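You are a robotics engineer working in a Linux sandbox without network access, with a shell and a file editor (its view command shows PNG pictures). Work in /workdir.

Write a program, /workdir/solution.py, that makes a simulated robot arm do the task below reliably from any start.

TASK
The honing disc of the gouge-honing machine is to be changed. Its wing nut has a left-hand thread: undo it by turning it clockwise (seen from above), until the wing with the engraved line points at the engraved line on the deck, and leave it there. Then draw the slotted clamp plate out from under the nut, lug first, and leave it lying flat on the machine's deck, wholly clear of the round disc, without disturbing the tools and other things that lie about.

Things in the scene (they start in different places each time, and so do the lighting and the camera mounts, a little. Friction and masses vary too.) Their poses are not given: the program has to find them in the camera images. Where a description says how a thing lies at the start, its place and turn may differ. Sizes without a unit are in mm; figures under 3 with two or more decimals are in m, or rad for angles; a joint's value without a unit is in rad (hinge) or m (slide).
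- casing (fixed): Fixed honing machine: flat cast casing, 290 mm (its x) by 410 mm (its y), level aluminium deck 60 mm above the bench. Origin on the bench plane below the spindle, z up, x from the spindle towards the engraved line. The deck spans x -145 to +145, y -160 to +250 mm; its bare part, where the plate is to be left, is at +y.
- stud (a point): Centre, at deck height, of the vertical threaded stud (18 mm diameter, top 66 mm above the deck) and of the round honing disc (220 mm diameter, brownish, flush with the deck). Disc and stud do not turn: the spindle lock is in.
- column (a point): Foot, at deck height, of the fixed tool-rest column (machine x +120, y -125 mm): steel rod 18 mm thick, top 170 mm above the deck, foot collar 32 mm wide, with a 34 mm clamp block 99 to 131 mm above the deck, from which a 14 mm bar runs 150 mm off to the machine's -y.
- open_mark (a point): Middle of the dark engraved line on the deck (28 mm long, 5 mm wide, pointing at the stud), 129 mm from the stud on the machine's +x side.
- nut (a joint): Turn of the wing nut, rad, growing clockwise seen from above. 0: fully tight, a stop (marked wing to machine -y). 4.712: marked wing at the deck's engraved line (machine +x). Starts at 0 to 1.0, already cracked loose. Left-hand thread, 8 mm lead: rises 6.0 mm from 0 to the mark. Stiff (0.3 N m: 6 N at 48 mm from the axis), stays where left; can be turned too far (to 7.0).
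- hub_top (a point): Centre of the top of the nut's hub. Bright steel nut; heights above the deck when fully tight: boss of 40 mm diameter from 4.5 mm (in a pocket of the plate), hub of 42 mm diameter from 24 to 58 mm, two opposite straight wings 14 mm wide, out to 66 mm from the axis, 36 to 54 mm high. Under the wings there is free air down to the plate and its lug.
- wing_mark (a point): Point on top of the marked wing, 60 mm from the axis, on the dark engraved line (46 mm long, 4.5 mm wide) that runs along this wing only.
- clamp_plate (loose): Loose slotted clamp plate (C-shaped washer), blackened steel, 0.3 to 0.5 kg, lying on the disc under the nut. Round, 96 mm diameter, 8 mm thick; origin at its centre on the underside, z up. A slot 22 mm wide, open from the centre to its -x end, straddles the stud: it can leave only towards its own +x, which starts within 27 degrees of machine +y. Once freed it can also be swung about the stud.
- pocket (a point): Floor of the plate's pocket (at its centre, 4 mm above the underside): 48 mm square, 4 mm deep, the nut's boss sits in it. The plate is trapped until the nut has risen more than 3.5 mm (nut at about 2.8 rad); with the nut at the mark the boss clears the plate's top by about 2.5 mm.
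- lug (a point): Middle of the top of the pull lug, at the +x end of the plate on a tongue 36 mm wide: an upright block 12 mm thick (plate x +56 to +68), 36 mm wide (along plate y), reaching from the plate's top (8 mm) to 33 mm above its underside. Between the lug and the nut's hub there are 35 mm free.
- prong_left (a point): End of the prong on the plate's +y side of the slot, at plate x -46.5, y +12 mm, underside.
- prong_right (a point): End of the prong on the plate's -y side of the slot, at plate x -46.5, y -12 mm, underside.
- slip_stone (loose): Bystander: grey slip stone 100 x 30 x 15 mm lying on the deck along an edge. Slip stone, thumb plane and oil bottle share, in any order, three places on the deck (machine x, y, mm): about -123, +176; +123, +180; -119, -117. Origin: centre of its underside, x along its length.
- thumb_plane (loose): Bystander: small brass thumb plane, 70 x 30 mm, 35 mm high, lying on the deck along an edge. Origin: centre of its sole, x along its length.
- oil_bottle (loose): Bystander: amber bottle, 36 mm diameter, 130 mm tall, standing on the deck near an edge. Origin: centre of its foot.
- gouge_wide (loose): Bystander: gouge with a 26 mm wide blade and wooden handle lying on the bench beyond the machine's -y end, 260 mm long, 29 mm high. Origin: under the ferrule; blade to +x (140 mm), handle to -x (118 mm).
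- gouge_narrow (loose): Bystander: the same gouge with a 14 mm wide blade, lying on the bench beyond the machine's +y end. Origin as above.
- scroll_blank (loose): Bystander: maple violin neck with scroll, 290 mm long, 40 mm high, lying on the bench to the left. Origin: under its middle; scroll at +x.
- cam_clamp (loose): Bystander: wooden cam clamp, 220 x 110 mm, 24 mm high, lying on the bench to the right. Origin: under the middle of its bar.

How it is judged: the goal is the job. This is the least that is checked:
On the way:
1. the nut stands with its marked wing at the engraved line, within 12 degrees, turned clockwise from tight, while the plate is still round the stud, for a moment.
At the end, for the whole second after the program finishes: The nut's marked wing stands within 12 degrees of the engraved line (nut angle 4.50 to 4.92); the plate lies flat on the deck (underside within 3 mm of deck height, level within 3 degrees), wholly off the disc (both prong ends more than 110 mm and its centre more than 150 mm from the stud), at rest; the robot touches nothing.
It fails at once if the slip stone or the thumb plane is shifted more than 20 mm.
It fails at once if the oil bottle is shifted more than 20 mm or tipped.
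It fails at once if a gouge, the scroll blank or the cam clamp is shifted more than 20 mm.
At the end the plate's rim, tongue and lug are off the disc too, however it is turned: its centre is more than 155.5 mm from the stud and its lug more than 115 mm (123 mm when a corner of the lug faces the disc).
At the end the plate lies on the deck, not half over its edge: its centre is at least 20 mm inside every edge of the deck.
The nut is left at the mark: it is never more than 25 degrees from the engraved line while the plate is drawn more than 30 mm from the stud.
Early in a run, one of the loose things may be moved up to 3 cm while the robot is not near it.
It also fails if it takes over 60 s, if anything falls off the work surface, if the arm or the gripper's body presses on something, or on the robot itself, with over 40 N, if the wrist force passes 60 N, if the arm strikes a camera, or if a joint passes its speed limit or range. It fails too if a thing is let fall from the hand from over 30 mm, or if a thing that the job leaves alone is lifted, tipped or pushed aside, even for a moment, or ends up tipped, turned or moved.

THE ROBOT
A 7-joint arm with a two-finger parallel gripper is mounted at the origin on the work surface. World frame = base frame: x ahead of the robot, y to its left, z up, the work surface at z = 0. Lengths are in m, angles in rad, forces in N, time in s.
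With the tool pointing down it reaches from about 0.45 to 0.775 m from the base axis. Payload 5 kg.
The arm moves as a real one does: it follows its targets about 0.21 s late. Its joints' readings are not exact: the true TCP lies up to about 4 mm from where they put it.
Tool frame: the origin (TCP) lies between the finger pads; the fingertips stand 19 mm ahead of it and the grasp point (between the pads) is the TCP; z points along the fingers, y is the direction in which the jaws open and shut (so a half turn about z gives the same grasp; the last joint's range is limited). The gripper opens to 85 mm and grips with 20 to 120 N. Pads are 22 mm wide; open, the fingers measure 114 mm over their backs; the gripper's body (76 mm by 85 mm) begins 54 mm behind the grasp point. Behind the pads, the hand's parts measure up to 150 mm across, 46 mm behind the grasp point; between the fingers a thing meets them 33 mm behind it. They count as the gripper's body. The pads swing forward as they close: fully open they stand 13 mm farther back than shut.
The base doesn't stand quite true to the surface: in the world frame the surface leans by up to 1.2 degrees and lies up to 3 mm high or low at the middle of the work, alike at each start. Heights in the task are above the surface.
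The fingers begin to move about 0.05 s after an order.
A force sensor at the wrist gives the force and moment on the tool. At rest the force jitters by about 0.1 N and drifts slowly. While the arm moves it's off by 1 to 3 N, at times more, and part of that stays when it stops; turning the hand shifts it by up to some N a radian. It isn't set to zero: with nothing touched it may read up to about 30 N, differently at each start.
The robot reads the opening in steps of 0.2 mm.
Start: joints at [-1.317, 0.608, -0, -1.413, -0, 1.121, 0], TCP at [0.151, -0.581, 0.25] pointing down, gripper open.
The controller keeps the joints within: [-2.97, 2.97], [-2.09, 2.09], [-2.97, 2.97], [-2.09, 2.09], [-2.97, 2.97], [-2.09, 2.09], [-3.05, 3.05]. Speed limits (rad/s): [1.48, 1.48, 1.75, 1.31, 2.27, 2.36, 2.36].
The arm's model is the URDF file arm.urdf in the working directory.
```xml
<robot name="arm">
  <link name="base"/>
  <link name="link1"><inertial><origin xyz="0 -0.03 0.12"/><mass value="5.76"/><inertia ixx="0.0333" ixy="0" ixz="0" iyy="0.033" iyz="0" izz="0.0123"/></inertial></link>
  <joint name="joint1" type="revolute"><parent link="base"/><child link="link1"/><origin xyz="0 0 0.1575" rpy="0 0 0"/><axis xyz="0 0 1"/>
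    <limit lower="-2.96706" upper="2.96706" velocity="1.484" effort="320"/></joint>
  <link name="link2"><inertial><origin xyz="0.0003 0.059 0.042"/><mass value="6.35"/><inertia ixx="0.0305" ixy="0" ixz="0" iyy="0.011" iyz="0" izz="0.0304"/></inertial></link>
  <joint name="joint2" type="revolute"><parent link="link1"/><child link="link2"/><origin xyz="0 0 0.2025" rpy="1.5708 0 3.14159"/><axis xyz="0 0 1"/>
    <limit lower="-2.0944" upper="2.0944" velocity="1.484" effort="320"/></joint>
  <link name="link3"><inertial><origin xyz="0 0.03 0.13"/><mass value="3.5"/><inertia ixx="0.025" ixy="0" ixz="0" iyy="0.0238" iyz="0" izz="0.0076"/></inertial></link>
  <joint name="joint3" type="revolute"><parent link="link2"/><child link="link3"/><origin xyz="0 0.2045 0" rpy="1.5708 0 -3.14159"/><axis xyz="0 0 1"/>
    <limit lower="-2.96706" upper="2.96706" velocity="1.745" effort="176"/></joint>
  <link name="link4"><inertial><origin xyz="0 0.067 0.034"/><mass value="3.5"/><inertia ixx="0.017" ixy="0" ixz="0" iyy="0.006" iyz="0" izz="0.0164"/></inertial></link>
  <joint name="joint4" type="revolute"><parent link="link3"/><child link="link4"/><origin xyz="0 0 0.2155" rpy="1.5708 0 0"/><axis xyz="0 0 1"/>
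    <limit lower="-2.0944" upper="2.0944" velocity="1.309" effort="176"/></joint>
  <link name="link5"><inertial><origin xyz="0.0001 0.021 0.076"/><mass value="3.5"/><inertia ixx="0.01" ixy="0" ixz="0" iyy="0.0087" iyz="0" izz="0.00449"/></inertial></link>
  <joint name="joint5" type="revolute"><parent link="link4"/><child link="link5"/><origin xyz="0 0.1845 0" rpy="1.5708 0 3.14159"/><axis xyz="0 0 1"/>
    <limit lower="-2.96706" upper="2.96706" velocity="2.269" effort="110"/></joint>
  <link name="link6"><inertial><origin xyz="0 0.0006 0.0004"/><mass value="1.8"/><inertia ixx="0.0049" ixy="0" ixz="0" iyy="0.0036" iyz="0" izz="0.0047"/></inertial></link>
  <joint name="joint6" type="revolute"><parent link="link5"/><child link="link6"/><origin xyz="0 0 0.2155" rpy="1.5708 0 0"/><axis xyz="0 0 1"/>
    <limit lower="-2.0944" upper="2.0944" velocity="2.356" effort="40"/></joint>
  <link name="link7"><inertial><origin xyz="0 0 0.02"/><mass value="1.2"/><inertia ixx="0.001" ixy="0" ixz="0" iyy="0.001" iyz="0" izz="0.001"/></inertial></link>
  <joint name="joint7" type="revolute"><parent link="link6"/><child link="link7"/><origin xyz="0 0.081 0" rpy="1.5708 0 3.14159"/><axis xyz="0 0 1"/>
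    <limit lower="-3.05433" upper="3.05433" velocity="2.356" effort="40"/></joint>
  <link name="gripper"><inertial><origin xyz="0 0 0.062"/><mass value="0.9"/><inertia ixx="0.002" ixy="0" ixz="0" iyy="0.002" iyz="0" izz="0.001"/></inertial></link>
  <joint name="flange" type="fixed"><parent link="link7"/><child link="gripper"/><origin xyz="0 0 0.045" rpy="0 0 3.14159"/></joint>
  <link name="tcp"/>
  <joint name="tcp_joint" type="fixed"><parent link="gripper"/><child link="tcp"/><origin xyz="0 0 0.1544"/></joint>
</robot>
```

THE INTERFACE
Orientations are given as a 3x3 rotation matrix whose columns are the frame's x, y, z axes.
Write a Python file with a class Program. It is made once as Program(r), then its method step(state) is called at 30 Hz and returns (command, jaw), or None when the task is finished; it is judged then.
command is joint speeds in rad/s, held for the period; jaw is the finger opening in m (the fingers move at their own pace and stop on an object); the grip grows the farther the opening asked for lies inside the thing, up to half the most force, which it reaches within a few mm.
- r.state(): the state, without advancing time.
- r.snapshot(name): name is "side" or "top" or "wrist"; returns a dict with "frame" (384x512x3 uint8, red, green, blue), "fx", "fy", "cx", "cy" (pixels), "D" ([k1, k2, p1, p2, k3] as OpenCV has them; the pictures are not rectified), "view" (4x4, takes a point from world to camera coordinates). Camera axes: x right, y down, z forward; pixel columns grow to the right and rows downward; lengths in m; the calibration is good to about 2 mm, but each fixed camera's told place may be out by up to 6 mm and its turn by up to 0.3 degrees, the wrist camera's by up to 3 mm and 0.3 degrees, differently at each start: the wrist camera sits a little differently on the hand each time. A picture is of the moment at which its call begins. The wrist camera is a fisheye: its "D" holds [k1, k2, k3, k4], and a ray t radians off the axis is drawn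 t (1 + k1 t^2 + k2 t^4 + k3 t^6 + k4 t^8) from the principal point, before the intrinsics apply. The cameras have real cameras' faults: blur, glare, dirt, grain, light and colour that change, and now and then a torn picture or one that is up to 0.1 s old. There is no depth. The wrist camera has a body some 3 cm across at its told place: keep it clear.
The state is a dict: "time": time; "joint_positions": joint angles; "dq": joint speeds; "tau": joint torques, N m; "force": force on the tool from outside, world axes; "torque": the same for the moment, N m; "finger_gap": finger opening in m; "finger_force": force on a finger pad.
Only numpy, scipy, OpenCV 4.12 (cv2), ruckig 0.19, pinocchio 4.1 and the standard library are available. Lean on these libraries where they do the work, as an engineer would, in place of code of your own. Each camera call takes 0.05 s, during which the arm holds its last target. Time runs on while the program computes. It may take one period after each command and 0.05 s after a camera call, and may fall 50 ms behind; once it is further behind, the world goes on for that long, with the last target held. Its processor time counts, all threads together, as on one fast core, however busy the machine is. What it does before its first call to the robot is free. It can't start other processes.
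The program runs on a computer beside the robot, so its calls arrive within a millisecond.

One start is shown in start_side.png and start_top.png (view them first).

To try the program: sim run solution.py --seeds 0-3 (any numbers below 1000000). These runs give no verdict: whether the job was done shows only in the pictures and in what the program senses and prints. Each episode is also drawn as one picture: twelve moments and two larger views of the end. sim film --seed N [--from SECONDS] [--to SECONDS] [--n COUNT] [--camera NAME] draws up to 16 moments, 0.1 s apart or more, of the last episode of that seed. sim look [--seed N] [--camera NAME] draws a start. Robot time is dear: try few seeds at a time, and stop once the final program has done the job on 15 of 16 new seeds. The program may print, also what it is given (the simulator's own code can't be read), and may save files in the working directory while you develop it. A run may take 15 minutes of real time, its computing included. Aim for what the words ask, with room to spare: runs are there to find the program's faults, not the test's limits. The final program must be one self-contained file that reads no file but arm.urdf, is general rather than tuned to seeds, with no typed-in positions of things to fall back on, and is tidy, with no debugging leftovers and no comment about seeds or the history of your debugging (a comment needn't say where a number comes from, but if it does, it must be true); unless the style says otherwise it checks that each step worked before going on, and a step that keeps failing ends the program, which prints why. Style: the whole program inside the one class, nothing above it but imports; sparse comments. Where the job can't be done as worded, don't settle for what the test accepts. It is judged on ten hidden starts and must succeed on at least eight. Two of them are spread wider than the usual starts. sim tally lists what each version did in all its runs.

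View /workdir/start_side.png

View /workdir/start_top.png

```bash
cd /workdir; ls -la; sim --help; sim run --help; sim look --help; sim film --help; nproc; python3 -c "import matplotlib; print(matplotlib.__version__)"
```

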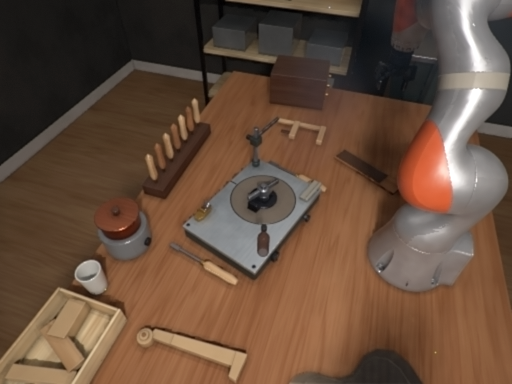

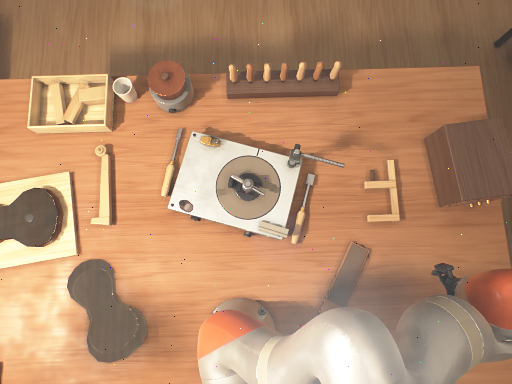

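```text
total 488
drwxr-xr-x  3 agent agent   4096 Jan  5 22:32 .
drwxr-xr-x 23 root  root    4096 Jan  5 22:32 ..
-rw-r--r--  1 agent agent   3293 Jan  1  1970 arm.urdf
drwxr-xr-x  2 agent agent   4096 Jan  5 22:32 pics
-rw-r--r--  1 agent agent 231105 Jan  1  1970 start_side.png
-rw-r--r--  1 agent agent 247693 Jan  1  1970 start_top.png
usage: sim [-h] {run,look,film,tally} ...

positional arguments:
  {run,look,film,tally}

options:
  -h, --help            show this help message and exit
usage: sim run [-h] [--seeds SEEDS] [--film] program

positional arguments:
  program

options:
  -h, --help     show this help message and exit
  --seeds SEEDS
  --film
usage: sim look [-h] [--seed SEED] [--camera CAMERA]

options:
  -h, --help       show this help message and exit
  --seed SEED
  --camera CAMERA
usage: sim film [-h] [--seed SEED] [--from START] [--to STOP] [--n N]
                [--camera CAMERA]

options:
  -h, --help       show this help message and exit
  --seed SEED
  --from START
  --to STOP
  --n N
  --camera CAMERA
4
Traceback (most recent call last):
  File "<string>", line 1, in <module>
    import matplotlib; print(matplotlib.__version__)
    ^^^^^^^^^^^^^^^^^
ModuleNotFoundError: No module named 'matplotlib'
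```

```bash
cd /workdir; for s in 1 2 3 4 5 6; do sim look --seed $s --camera top; done; sim look --seed 1 --camera wrist; ls pics; sim tally
```

```text
picture: /workdir/pics/look_1.png
picture: /workdir/pics/look_2.png
picture: /workdir/pics/look_3.png
picture: /workdir/pics/look_4.png
picture: /workdir/pics/look_5.png
picture: /workdir/pics/look_6.png
picture: /workdir/pics/look_7.png
look_1.png
look_2.png
look_3.png
look_4.png
look_5.png
look_6.png
look_7.png
no runs yet
```

```bash
cd /workdir; python3 -c "
import cv2,numpy as np
im=[cv2.imread(f'pics/look_{i}.png') for i in range(1,8)]
print([i.shape for i in im])
cv2.imwrite('m.png',np.vstack([np.hstack(im[:3]),np.hstack(im[3:6])]))"
```

View /workdir/m.png

View /workdir/pics/look_7.png

```text
[(384, 512, 3), (384, 512, 3), (384, 512, 3), (384, 512, 3), (384, 512, 3), (384, 512, 3), (384, 512, 3)]
```

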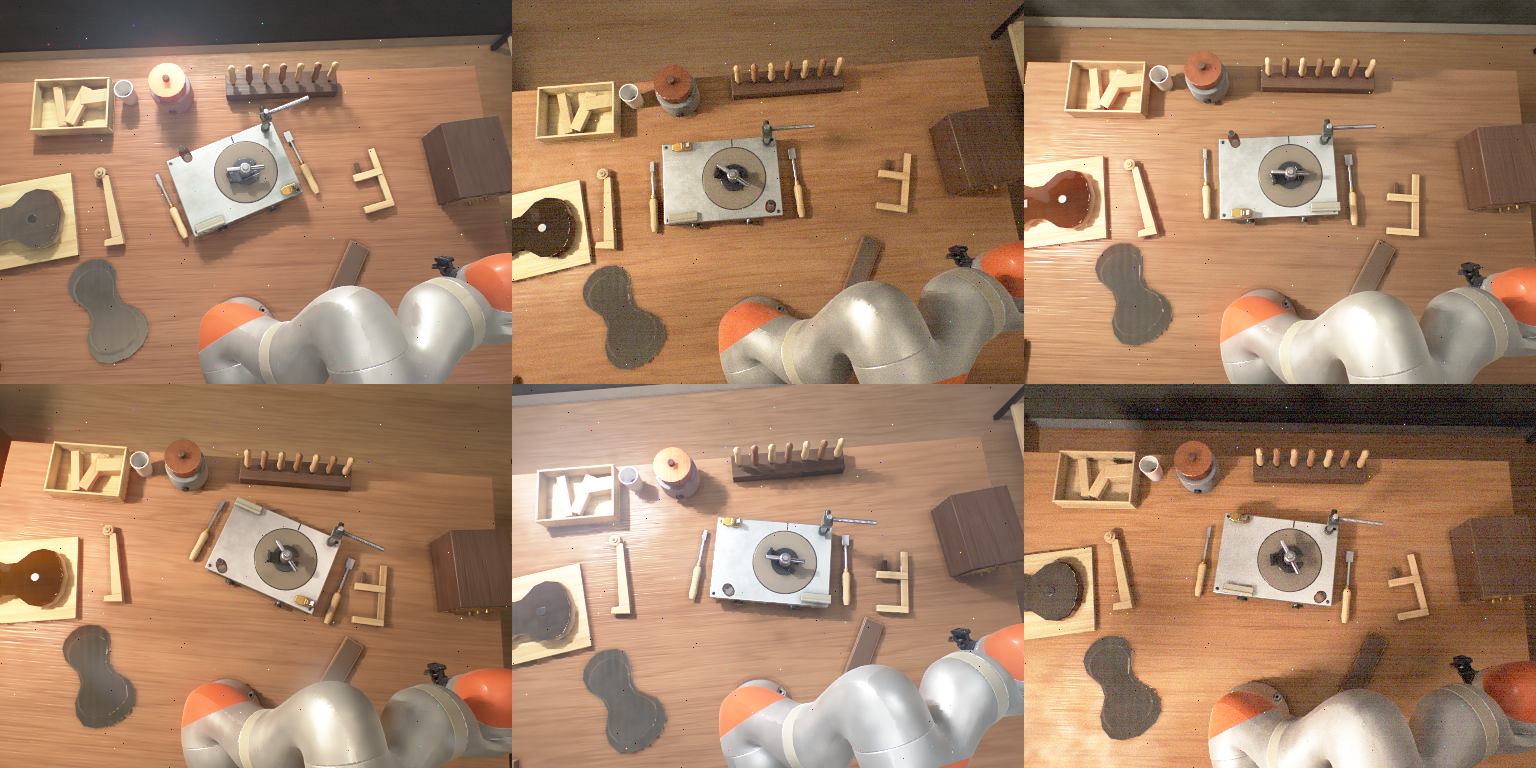

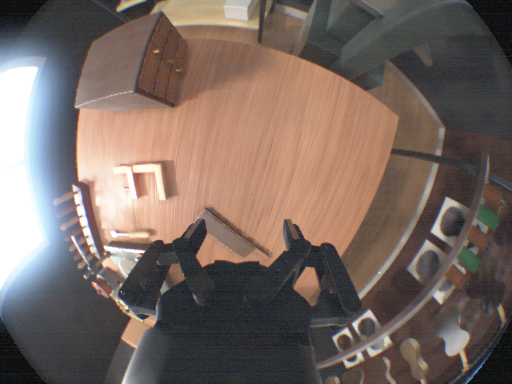

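```bash
cd /workdir; mkdir -p data; cat > probe.py <<'E'
import numpy as np, pinocchio as pin, pickle, time
class Program:
    def __init__(s,r):
        s.r=r
        m=pin.buildModelFromUrdf('arm.urdf'); d=m.createData()
        st=r.state(); pin.framesForwardKinematics(m,d,np.array(st['joint_positions']))
        T=d.oMf[m.getFrameId('tcp')].homogeneous
        np.set_printoptions(precision=4,suppress=True)
        print(st,T)
        out={}
        for n in ('top','side','wrist'):
            out[n]=[r.snapshot(n) for i in range(3)]
            p=out[n][0]
            print(n,{k:v for k,v in p.items() if k not in('frame','view')}); print(np.linalg.inv(p['view']))
        print(np.linalg.inv(T)@np.linalg.inv(p['view']))
        pickle.dump(out,open('data/probe_%d.pkl'%(abs(out['top'][0]['view'][0][3])*1e6),'wb'))
    def step(s,st): return None
E
sim run probe.py --seeds 1-4; ls data
```

```text
seed 1: ran (1.75 s)
  peaks (forces smoothed over 0.04 s; joint_speed as a share of its limit): {'wrist_N': 0.03, 'joint_speed': 0.0}
  printed:
    {'time': 0.0, 'joint_positions': array([-1.317 ,  0.6078,  0.    , -1.4132,  0.    ,  1.1206, -0.    ]), 'dq': array([-0.0026, -0.0001,  0.0032,  0.0022,  0.002 ,  0.002 ,  0.0013]), 'tau': array([ -1.1229, -58.5549,  -1.0038,  23.8098,  -0.6817,   0.0121,
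             0.0066]), 'force': array([ 1.2534, -8.1985, -3.692 ]), 'torque': array([ 0.0233, -0.0155,  0.0267]), 'finger_force': 0.0, 'finger_gap': 0.085444} [[ 0.2511 -0.968  -0.      0.1506]
     [-0.968  -0.2511  0.     -0.5808]
     [-0.     -0.     -1.      0.2503]
     [ 0.      0.      0.      1.    ]]
    top {'fx': 391.672, 'fy': 391.672, 'cx': 253.02800000000002, 'cy': 173.652, 'D': array([0., 0., 0., 0., 0.])}
    [[-0.0366 -0.9697  0.2417  0.1993]
     [-0.9993  0.0379  0.0006 -0.0529]
     [-0.0097 -0.2415 -0.9703  1.3974]
     [ 0.      0.      0.      1.    ]]
    side {'fx': 340.576, 'fy': 340.576, 'cx': 255.5, 'cy': 191.5, 'D': array([-0.05,  0.06,  0.  ,  0.  ,  0.  ])}
    [[-0.9538 -0.1924  0.2308  0.259 ]
     [-0.2986  0.6929 -0.6563  0.7028]
     [-0.0337 -0.6949 -0.7183  0.9197]
     [ 0.      0.      0.      1.    ]]
    wrist {'fx': 138.37333333333333, 'fy': 138.37333333333333, 'cx': 255.5, 'cy': 191.5, 'D': array([ 0.1158, -0.0274,  0.    ,  0.    ])}
    [[-0.9679 -0.2386 -0.079   0.1607]
     [-0.2513  0.9177  0.3078 -0.6622]
     [-0.001   0.3178 -0.9482  0.3741]
     [ 0.      0.      0.      1.    ]]
    [[ 0.0003 -0.9482 -0.3178  0.0813]
     [ 1.      0.0005 -0.0008  0.0108]
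     [ 0.001  -0.3178  0.9482 -0.1238]
     [ 0.      0.      0.      1.    ]]
seed 2: ran (1.75 s)
  peaks (forces smoothed over 0.04 s; joint_speed as a share of its limit): {'wrist_N': 0.03, 'joint_speed': 0.0}
  printed:
    {'time': 0.0, 'joint_positions': array([-1.317 ,  0.6078,  0.    , -1.4132, -0.    ,  1.1206,  0.    ]), 'dq': array([ 0.002 ,  0.0011,  0.0018, -0.0027,  0.0017,  0.0004,  0.0003]), 'tau': array([ -1.124 , -58.5615,  -1.0146,  23.8011,  -0.6861,   0.0098,
            -0.0011]), 'force': array([ -0.3359,  -3.0829, -12.2957]), 'torque': array([ 0.0564, -0.1843,  0.0434]), 'finger_force': 0.0, 'finger_gap': 0.085444} [[ 0.2511 -0.968  -0.      0.1506]
     [-0.968  -0.2511  0.     -0.5808]
     [-0.     -0.     -1.      0.2503]
     [ 0.      0.      0.      1.    ]]
    top {'fx': 391.672, 'fy': 391.672, 'cx': 253.02800000000002, 'cy': 173.652, 'D': array([0., 0., 0., 0., 0.])}
    [[-0.0855 -0.9674  0.2384  0.2106]
     [-0.9963  0.0826 -0.022  -0.0359]
     [ 0.0016 -0.2395 -0.9709  1.4029]
     [ 0.      0.      0.      1.    ]]
    side {'fx': 340.576, 'fy': 340.576, 'cx': 255.5, 'cy': 191.5, 'D': array([-0.05,  0.06,  0.  ,  0.  ,  0.  ])}
    [[-0.9429 -0.227   0.2438  0.2548]
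     [-0.3327  0.6795 -0.6539  0.7067]
     [-0.0173 -0.6977 -0.7162  0.9414]
     [ 0.      0.      0.      1.    ]]
    wrist {'fx': 138.37333333333333, 'fy': 138.37333333333333, 'cx': 255.5, 'cy': 191.5, 'D': array([ 0.1158, -0.0274,  0.    ,  0.    ])}
    [[-0.9679 -0.2386 -0.079   0.1607]
     [-0.2513  0.9177  0.3078 -0.6622]
     [-0.001   0.3178 -0.9482  0.3741]
     [ 0.      0.      0.      1.    ]]
    [[ 0.0003 -0.9482 -0.3178  0.0813]
     [ 1.      0.0005 -0.0008  0.0108]
     [ 0.001  -0.3178  0.9482 -0.1238]
     [ 0.      0.      0.      1.    ]]
seed 3: ran (1.75 s)
  peaks (forces smoothed over 0.04 s; joint_speed as a share of its limit): {'wrist_N': 0.03, 'joint_speed': 0.0}
  printed:
    {'time': 0.0, 'joint_positions': array([-1.317 ,  0.6078, -0.    , -1.4132,  0.    ,  1.1206,  0.    ]), 'dq': array([ 0.0003,  0.0017, -0.0007, -0.002 ,  0.0002, -0.0023, -0.0001]), 'tau': array([ -1.1167, -58.5584,  -1.0108,  23.7944,  -0.6863,   0.014 ,
             0.0081]), 'force': array([4.0496, 0.0249, 0.4585]), 'torque': array([-0.0057, -0.0549,  0.0289]), 'finger_force': 0.0, 'finger_gap': 0.085444} [[ 0.2511 -0.968   0.      0.1506]
     [-0.968  -0.2511  0.     -0.5808]
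     [-0.     -0.     -1.      0.2503]
     [ 0.      0.      0.      1.    ]]
    top {'fx': 391.672, 'fy': 391.672, 'cx': 253.02800000000002, 'cy': 173.652, 'D': array([0., 0., 0., 0., 0.])}
    [[ 0.0231 -0.9769  0.2124  0.2236]
     [-0.9997 -0.0219  0.0076 -0.0527]
     [-0.0028 -0.2125 -0.9772  1.4041]
     [ 0.      0.      0.      1.    ]]
    side {'fx': 340.576, 'fy': 340.576, 'cx': 255.5, 'cy': 191.5, 'D': array([-0.05,  0.06,  0.  ,  0.  ,  0.  ])}
    [[-0.947  -0.2147  0.2388  0.2392]
     [-0.3209  0.658  -0.6812  0.7123]
     [-0.0109 -0.7218 -0.692   0.9056]
     [ 0.      0.      0.      1.    ]]
    wrist {'fx': 138.37333333333333, 'fy': 138.37333333333333, 'cx': 255.5, 'cy': 191.5, 'D': array([ 0.1158, -0.0274,  0.    ,  0.    ])}
    [[-0.9679 -0.2386 -0.079   0.1607]
     [-0.2513  0.9177  0.3078 -0.6622]
     [-0.001   0.3178 -0.9482  0.3741]
     [ 0.      0.      0.      1.    ]]
    [[ 0.0003 -0.9482 -0.3178  0.0813]
     [ 1.      0.0006 -0.0008  0.0108]
     [ 0.001  -0.3178  0.9482 -0.1238]
     [ 0.      0.      0.      1.    ]]
seed 4: ran (1.75 s)
  peaks (forces smoothed over 0.04 s; joint_speed as a share of its limit): {'wrist_N': 0.03, 'joint_speed': 0.0}
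  printed:
    {'time': 0.0, 'joint_positions': array([-1.317 ,  0.6078,  0.    , -1.4132,  0.    ,  1.1206, -0.    ]), 'dq': array([-0.0009, -0.0013, -0.0015,  0.0003,  0.0013, -0.001 , -0.0001]), 'tau': array([ -1.1214, -58.5674,  -1.0135,  23.8024,  -0.6896,   0.0193,
            -0.0029]), 'force': array([-10.1252,  -0.8843,  -3.0412]), 'torque': array([-0.0402,  0.275 ,  0.0901]), 'finger_force': 0.0, 'finger_gap': 0.085444} [[ 0.2511 -0.968   0.      0.1506]
     [-0.968  -0.2511  0.     -0.5808]
     [-0.     -0.     -1.      0.2503]
     [ 0.      0.      0.      1.    ]]
    top {'fx': 391.672, 'fy': 391.672, 'cx': 253.02800000000002, 'cy': 173.652, 'D': array([0., 0., 0., 0., 0.])}
    [[ 0.0755 -0.9673  0.2422  0.2003]
     [-0.9971 -0.0748  0.0123 -0.066 ]
     [ 0.0062 -0.2424 -0.9702  1.4008]
     [ 0.      0.      0.      1.    ]]
    side {'fx': 340.576, 'fy': 340.576, 'cx': 255.5, 'cy': 191.5, 'D': array([-0.05,  0.06,  0.  ,  0.  ,  0.  ])}
    [[-0.96   -0.1946  0.2015  0.2743]
     [-0.2798  0.7035 -0.6533  0.6756]
     [-0.0146 -0.6836 -0.7297  0.9346]
     [ 0.      0.      0.      1.    ]]
    wrist {'fx': 138.37333333333333, 'fy': 138.37333333333333, 'cx': 255.5, 'cy': 191.5, 'D': array([ 0.1158, -0.0274,  0.    ,  0.    ])}
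    [[-0.9679 -0.2386 -0.079   0.1607]
     [-0.2513  0.9177  0.3078 -0.6622]
     [-0.001   0.3178 -0.9482  0.3741]
     [ 0.      0.      0.      1.    ]]
    [[ 0.0003 -0.9482 -0.3178  0.0813]
     [ 1.      0.0005 -0.0008  0.0108]
     [ 0.001  -0.3178  0.9482 -0.1238]
     [ 0.      0.      0.      1.    ]]
4 run
probe_20010.pkl
probe_31962.pkl
probe_53928.pkl
probe_89568.pkl
```

```bash
cd /workdir; cat > base.py <<'E'
import cv2
import numpy as np
import pinocchio as pin
from ruckig import InputParameter, Ruckig, Trajectory
import pickle

class Program:
    DT = 1 / 30
    SPEED = 0.7 * np.array([1.48, 1.48, 1.75, 1.31, 2.27, 2.36, 2.36])
    DECK_Z = 0.060
    OPEN = 0.085
    def __init__(self, r):
        cv2.setNumThreads(1)
        self.r = r
        self.model = pin.buildModelFromUrdf("arm.urdf")
        self.data = self.model.createData()
        self.tcp = self.model.getFrameId("tcp")
        self.state = r.state()
        self.q = np.array(self.state["joint_positions"])
        self.jaw = self.OPEN
        self.script = self.job()
    def step(self, state):
        self.state = state
        try:
            target = next(self.script)
        except StopIteration:
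            return None
        speed = (target - self.q) / self.DT
        self.q = self.q + speed * self.DT
        return speed, self.jaw
    def fk(self, q):
        pin.framesForwardKinematics(self.model, self.data, np.asarray(q))
        return self.data.oMf[self.tcp].copy()
    def ik(self, pos, yaw):
        goal = pin.SE3(pin.rpy.rpyToMatrix(np.pi,0,yaw), np.array(pos))
        q = self.q.copy(); q[0]=np.arctan2(pos[1],pos[0]); q[6]=q[0]-yaw
        free=[0,1,3,4,5,6]
        for _ in range(50):
            e = pin.log6(self.fk(q).actInv(goal)).vector
            if np.linalg.norm(e)<1e-6: return q
            J = pin.computeFrameJacobian(self.model,self.data,q,self.tcp)[:,free]
            d=np.linalg.solve(J,e); q[free]+=d/max(1,np.abs(d).max()/0.3)
        raise RuntimeError('ik')
    def swing(self, goal):
        p = InputParameter(7)
        p.current_position=self.q; p.target_position=goal
        p.max_velocity=self.SPEED; p.max_acceleration=[2.0]*6+[4.0]; p.max_jerk=[12.0]*6+[25.0]
        tr=Trajectory(7); Ruckig(7).calculate(p,tr)
        for t in np.arange(self.DT,tr.duration+self.DT,self.DT):
            yield np.array(tr.at_time(min(t,tr.duration))[0])
    def wait(self,t):
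        for _ in range(round(t/self.DT)): yield self.q
    @staticmethod
    def project(shot, pts):
        c = pts @ shot["view"][:3,:3].T + shot["view"][:3,3]
        K=np.array([[shot['fx'],0,shot['cx']],[0,shot['fy'],shot['cy']],[0,0,1]])
        if len(shot['D'])==4:
            rho=np.hypot(c[...,0],c[...,1])+1e-12; t=np.arctan2(rho,c[...,2])
            xy=c[...,:2]*(t*np.polyval([*shot['D'][::-1],1],t*t)/rho)[...,None]
        else:
            k1,k2,p1,p2,k3=shot['D']
            xy=c[...,:2]/c[...,2:]; r2=(xy**2).sum(-1,keepdims=True)
            xy=xy*(np.polyval([k3,k2,k1,1],r2)+2*(xy@[p2,p1])[...,None])+r2*[p2,p1]
        return xy*[shot['fx'],shot['fy']]+[shot['cx'],shot['cy']]
    @classmethod
    def coarse(cls, shots):
        frame=np.median([s['frame'] for s in shots],axis=0).astype(np.uint8)
        cell=0.005
        xs=np.arange(0.15,1.1,cell); ys=np.arange(-0.6,0.6,cell)
        X,Y=np.meshgrid(xs,ys)
        uv=cls.project(shots[0],np.dstack([X,Y,np.full_like(X,cls.DECK_Z)])).astype(np.float32)
        im=cv2.remap(frame,uv,None,cv2.INTER_LINEAR,borderMode=cv2.BORDER_REPLICATE).astype(np.float32)
        f=im.min(2)
        g=np.arange(-60,61)*cell; U,V=np.meshgrid(g,g)
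        best=[]
        for yaw in np.radians(np.arange(-60,61,3)):
            x=U*np.cos(yaw)+V*np.sin(yaw); y=-U*np.sin(yaw)+V*np.cos(yaw); r=np.hypot(U,V)
            out=np.maximum(abs(x)-.145,abs(y-.045)-.205)
            deck=(out<0)&(r>.11); ring=(out>0)&(out<.025); disc=r<.11
            T=(deck/deck.sum()-.5*ring/ring.sum()-.5*disc/disc.sum()).astype(np.float32)
            _,s,_,(i,j)=cv2.minMaxLoc(cv2.matchTemplate(f,T,cv2.TM_CCORR))
            best.append((s,xs[i+60],ys[j+60],yaw))
        return max(best)
    def job(self):
        tops=[self.r.snapshot('top') for _ in range(3)]
        s,x,y,yaw=self.coarse(tops); print(s,x,y,yaw)
        yield from self.swing(self.ik([x,y,0.33],yaw+np.pi*.75))
        shots=[]
        for z,a in ((.165,.75),(.165,.25),(.165,-.25),(.165,-.75),(.165,-.5),(.165,0),(.165,.5)):
            yield from self.swing(self.ik([x,y,z],np.clip(yaw+a*np.pi,-2.8,2.8)))
            for k in range(4):
                yield from self.wait(.2)
                if len(shots)<2: print(round(self.state['time'],2),np.round(1e3*(self.state['joint_positions']-self.q),2),self.state['force'].round(1))
            sh=self.r.snapshot('wrist'); sh['q']=self.state['joint_positions']; shots.append(sh)
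        pickle.dump(dict(tops=tops,shots=shots,coarse=(x,y,yaw)),open('data/s_%d.pkl'%(abs(tops[0]['view'][0][3])*1e6),'wb'))
E
python3 -c "
from base import *
import glob,time
for f in glob.glob('data/probe*'):
    t=time.process_time(); print(Program.coarse(pickle.load(open(f,'rb'))['top']),time.process_time()-t)
" && sim run base.py --seeds 4-6 && sim run base.py --seeds 1
```

```text
(79.05191040039062, np.float64(0.5400000000000004), np.float64(-0.1599999999999996), np.float64(-0.3665191429188092)) 0.07751880000000005
(88.76620483398438, np.float64(0.5100000000000003), np.float64(-0.08499999999999952), np.float64(0.05235987755982989)) 0.076818999
(79.81063842773438, np.float64(0.5350000000000004), np.float64(0.045000000000000595), np.float64(0.0)) 0.07557355899999996
(83.87688446044922, np.float64(0.5450000000000004), np.float64(-0.024999999999999467), np.float64(0.3665191429188092)) 0.07301292800000003
seed 4: ran (19.13 s)
  peaks (forces smoothed over 0.04 s; joint_speed as a share of its limit): {'wrist_N': 2.18, 'joint_speed': 0.7}
  printed:
    79.05191040039062 0.5400000000000004 -0.1599999999999996 -0.3665191429188092
    3.35 [-0.01 -3.29 -0.    3.11 -0.    4.77  0.  ] [-9.1  0.1 -3.1]
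    3.55 [-0.   -0.5  -0.    0.47 -0.    0.73  0.01] [-9.3 -0.4 -3.1]
    3.75 [-0.   -0.08  0.    0.07 -0.    0.11  0.01] [-9.1 -0.3 -2.8]
    3.95 [-0.   -0.01 -0.01  0.01 -0.01  0.01  0.01] [-9.3 -0.2 -2.9]
    5.73 [-0.01 -0.   -0.   -0.01  0.    0.   -9.89] [-9.3 -0.9 -2.8]
    5.93 [-0.   -0.   -0.   -0.   -0.   -0.   -1.51] [-9.6 -0.7 -2.9]
    6.13 [-0.   -0.    0.   -0.01  0.   -0.01 -0.22] [-9.5 -0.5 -2.9]
    6.33 [-0.   -0.   -0.   -0.    0.    0.   -0.03] [-9.6 -0.7 -3. ]
seed 5: ran (19.27 s)
  peaks (forces smoothed over 0.04 s; joint_speed as a share of its limit): {'wrist_N': 2.12, 'joint_speed': 0.7}
  printed:
    88.03099060058594 0.5050000000000003 -0.12999999999999956 -0.15707963267948966
    3.48 [-0.   -3.04  0.01  2.74  0.    4.28  0.  ] [  1.7 -10.7  -2.5]
    3.68 [ 0.   -0.45 -0.    0.43 -0.    0.66  0.01] [  2.3 -10.6  -2. ]
    3.88 [-0.   -0.06 -0.    0.07 -0.    0.1   0.01] [  2.2 -10.8  -1.8]
    4.08 [-0.01 -0.01 -0.    0.01 -0.    0.02  0.01] [  2.2 -10.8  -1.9]
    5.87 [-0.   -0.01  0.    0.   -0.01 -0.   -9.89] [  2.  -10.7  -1.5]
    6.07 [-0.01 -0.   -0.    0.01 -0.01  0.01 -1.51] [  2.2 -10.6  -1.9]
    6.27 [-0.    0.01 -0.    0.01 -0.    0.   -0.22] [  2.2 -10.4  -1.9]
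    6.47 [-0.    0.   -0.01  0.01 -0.    0.01 -0.03] [  2.1 -10.5  -1.9]
seed 6: ran (19.28 s, 0.05 s of it while the program computed)
  peaks (forces smoothed over 0.04 s; joint_speed as a share of its limit): {'wrist_N': 2.17, 'joint_speed': 0.7}
  printed:
    86.88827514648438 0.5350000000000004 -0.11499999999999955 -0.10471975511965978
    3.5 [ 0.   -3.58 -0.    3.33  0.01  5.11  0.01] [-4.6 10.9  1. ]
    3.7 [ 0.   -0.54  0.    0.51  0.01  0.78  0.  ] [-4.8 10.9  1.1]
    3.9 [-0.   -0.08 -0.    0.07  0.    0.11  0.  ] [-4.8 10.7  1.2]
    4.1 [ 0.01 -0.01  0.    0.01  0.    0.02  0.  ] [-4.8 10.8  1.1]
    5.88 [-0.    0.    0.    0.    0.01 -0.01 -9.9 ] [-4.8 11.1  1.2]
    6.08 [ 0.    0.   -0.01 -0.    0.   -0.01 -1.51] [-5.  11.2  1.5]
    6.28 [ 0.01  0.   -0.    0.    0.   -0.   -0.23] [-4.9 11.2  1.6]
    6.48 [ 0.    0.01 -0.    0.   -0.   -0.01 -0.03] [-4.9 11.3  1.3]
seed 4 drawn, picture: /workdir/pics/film_7_4.png
seed 5 drawn, picture: /workdir/pics/film_7_5.png
seed 6 drawn, picture: /workdir/pics/film_7_6.png
3 run
seed 1: ran (19.43 s)
  peaks (forces smoothed over 0.04 s; joint_speed as a share of its limit): {'wrist_N': 2.19, 'joint_speed': 0.7}
  printed:
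    83.87688446044922 0.5450000000000004 -0.024999999999999467 0.3665191429188092
    3.65 [-0.   -3.62  0.    3.35 -0.    5.15  0.  ] [ 0.6 -7.8 -4.7]
    3.85 [-0.   -0.55 -0.    0.51 -0.    0.79  0.01] [ 0.8 -7.3 -4.1]
    4.05 [-0.   -0.08 -0.    0.08 -0.    0.11  0.  ] [ 0.6 -7.5 -3.7]
    4.25 [ 0.01 -0.02 -0.01  0.01 -0.    0.01 -0.  ] [ 0.7 -7.6 -3.8]
    6.03 [ 0.   -0.01  0.    0.    0.01  0.   -9.89] [ 1.  -7.7 -3.3]
    6.23 [-0.   -0.01 -0.    0.   -0.   -0.   -1.51] [ 1.  -7.2 -3.7]
    6.43 [-0.   -0.    0.    0.01  0.    0.   -0.22] [ 1.  -7.1 -3.5]
    6.63 [-0.   -0.    0.    0.   -0.    0.01 -0.03] [ 0.9 -7.2 -3.7]
seed 1 drawn, picture: /workdir/pics/film_8_1.png
1 run
```

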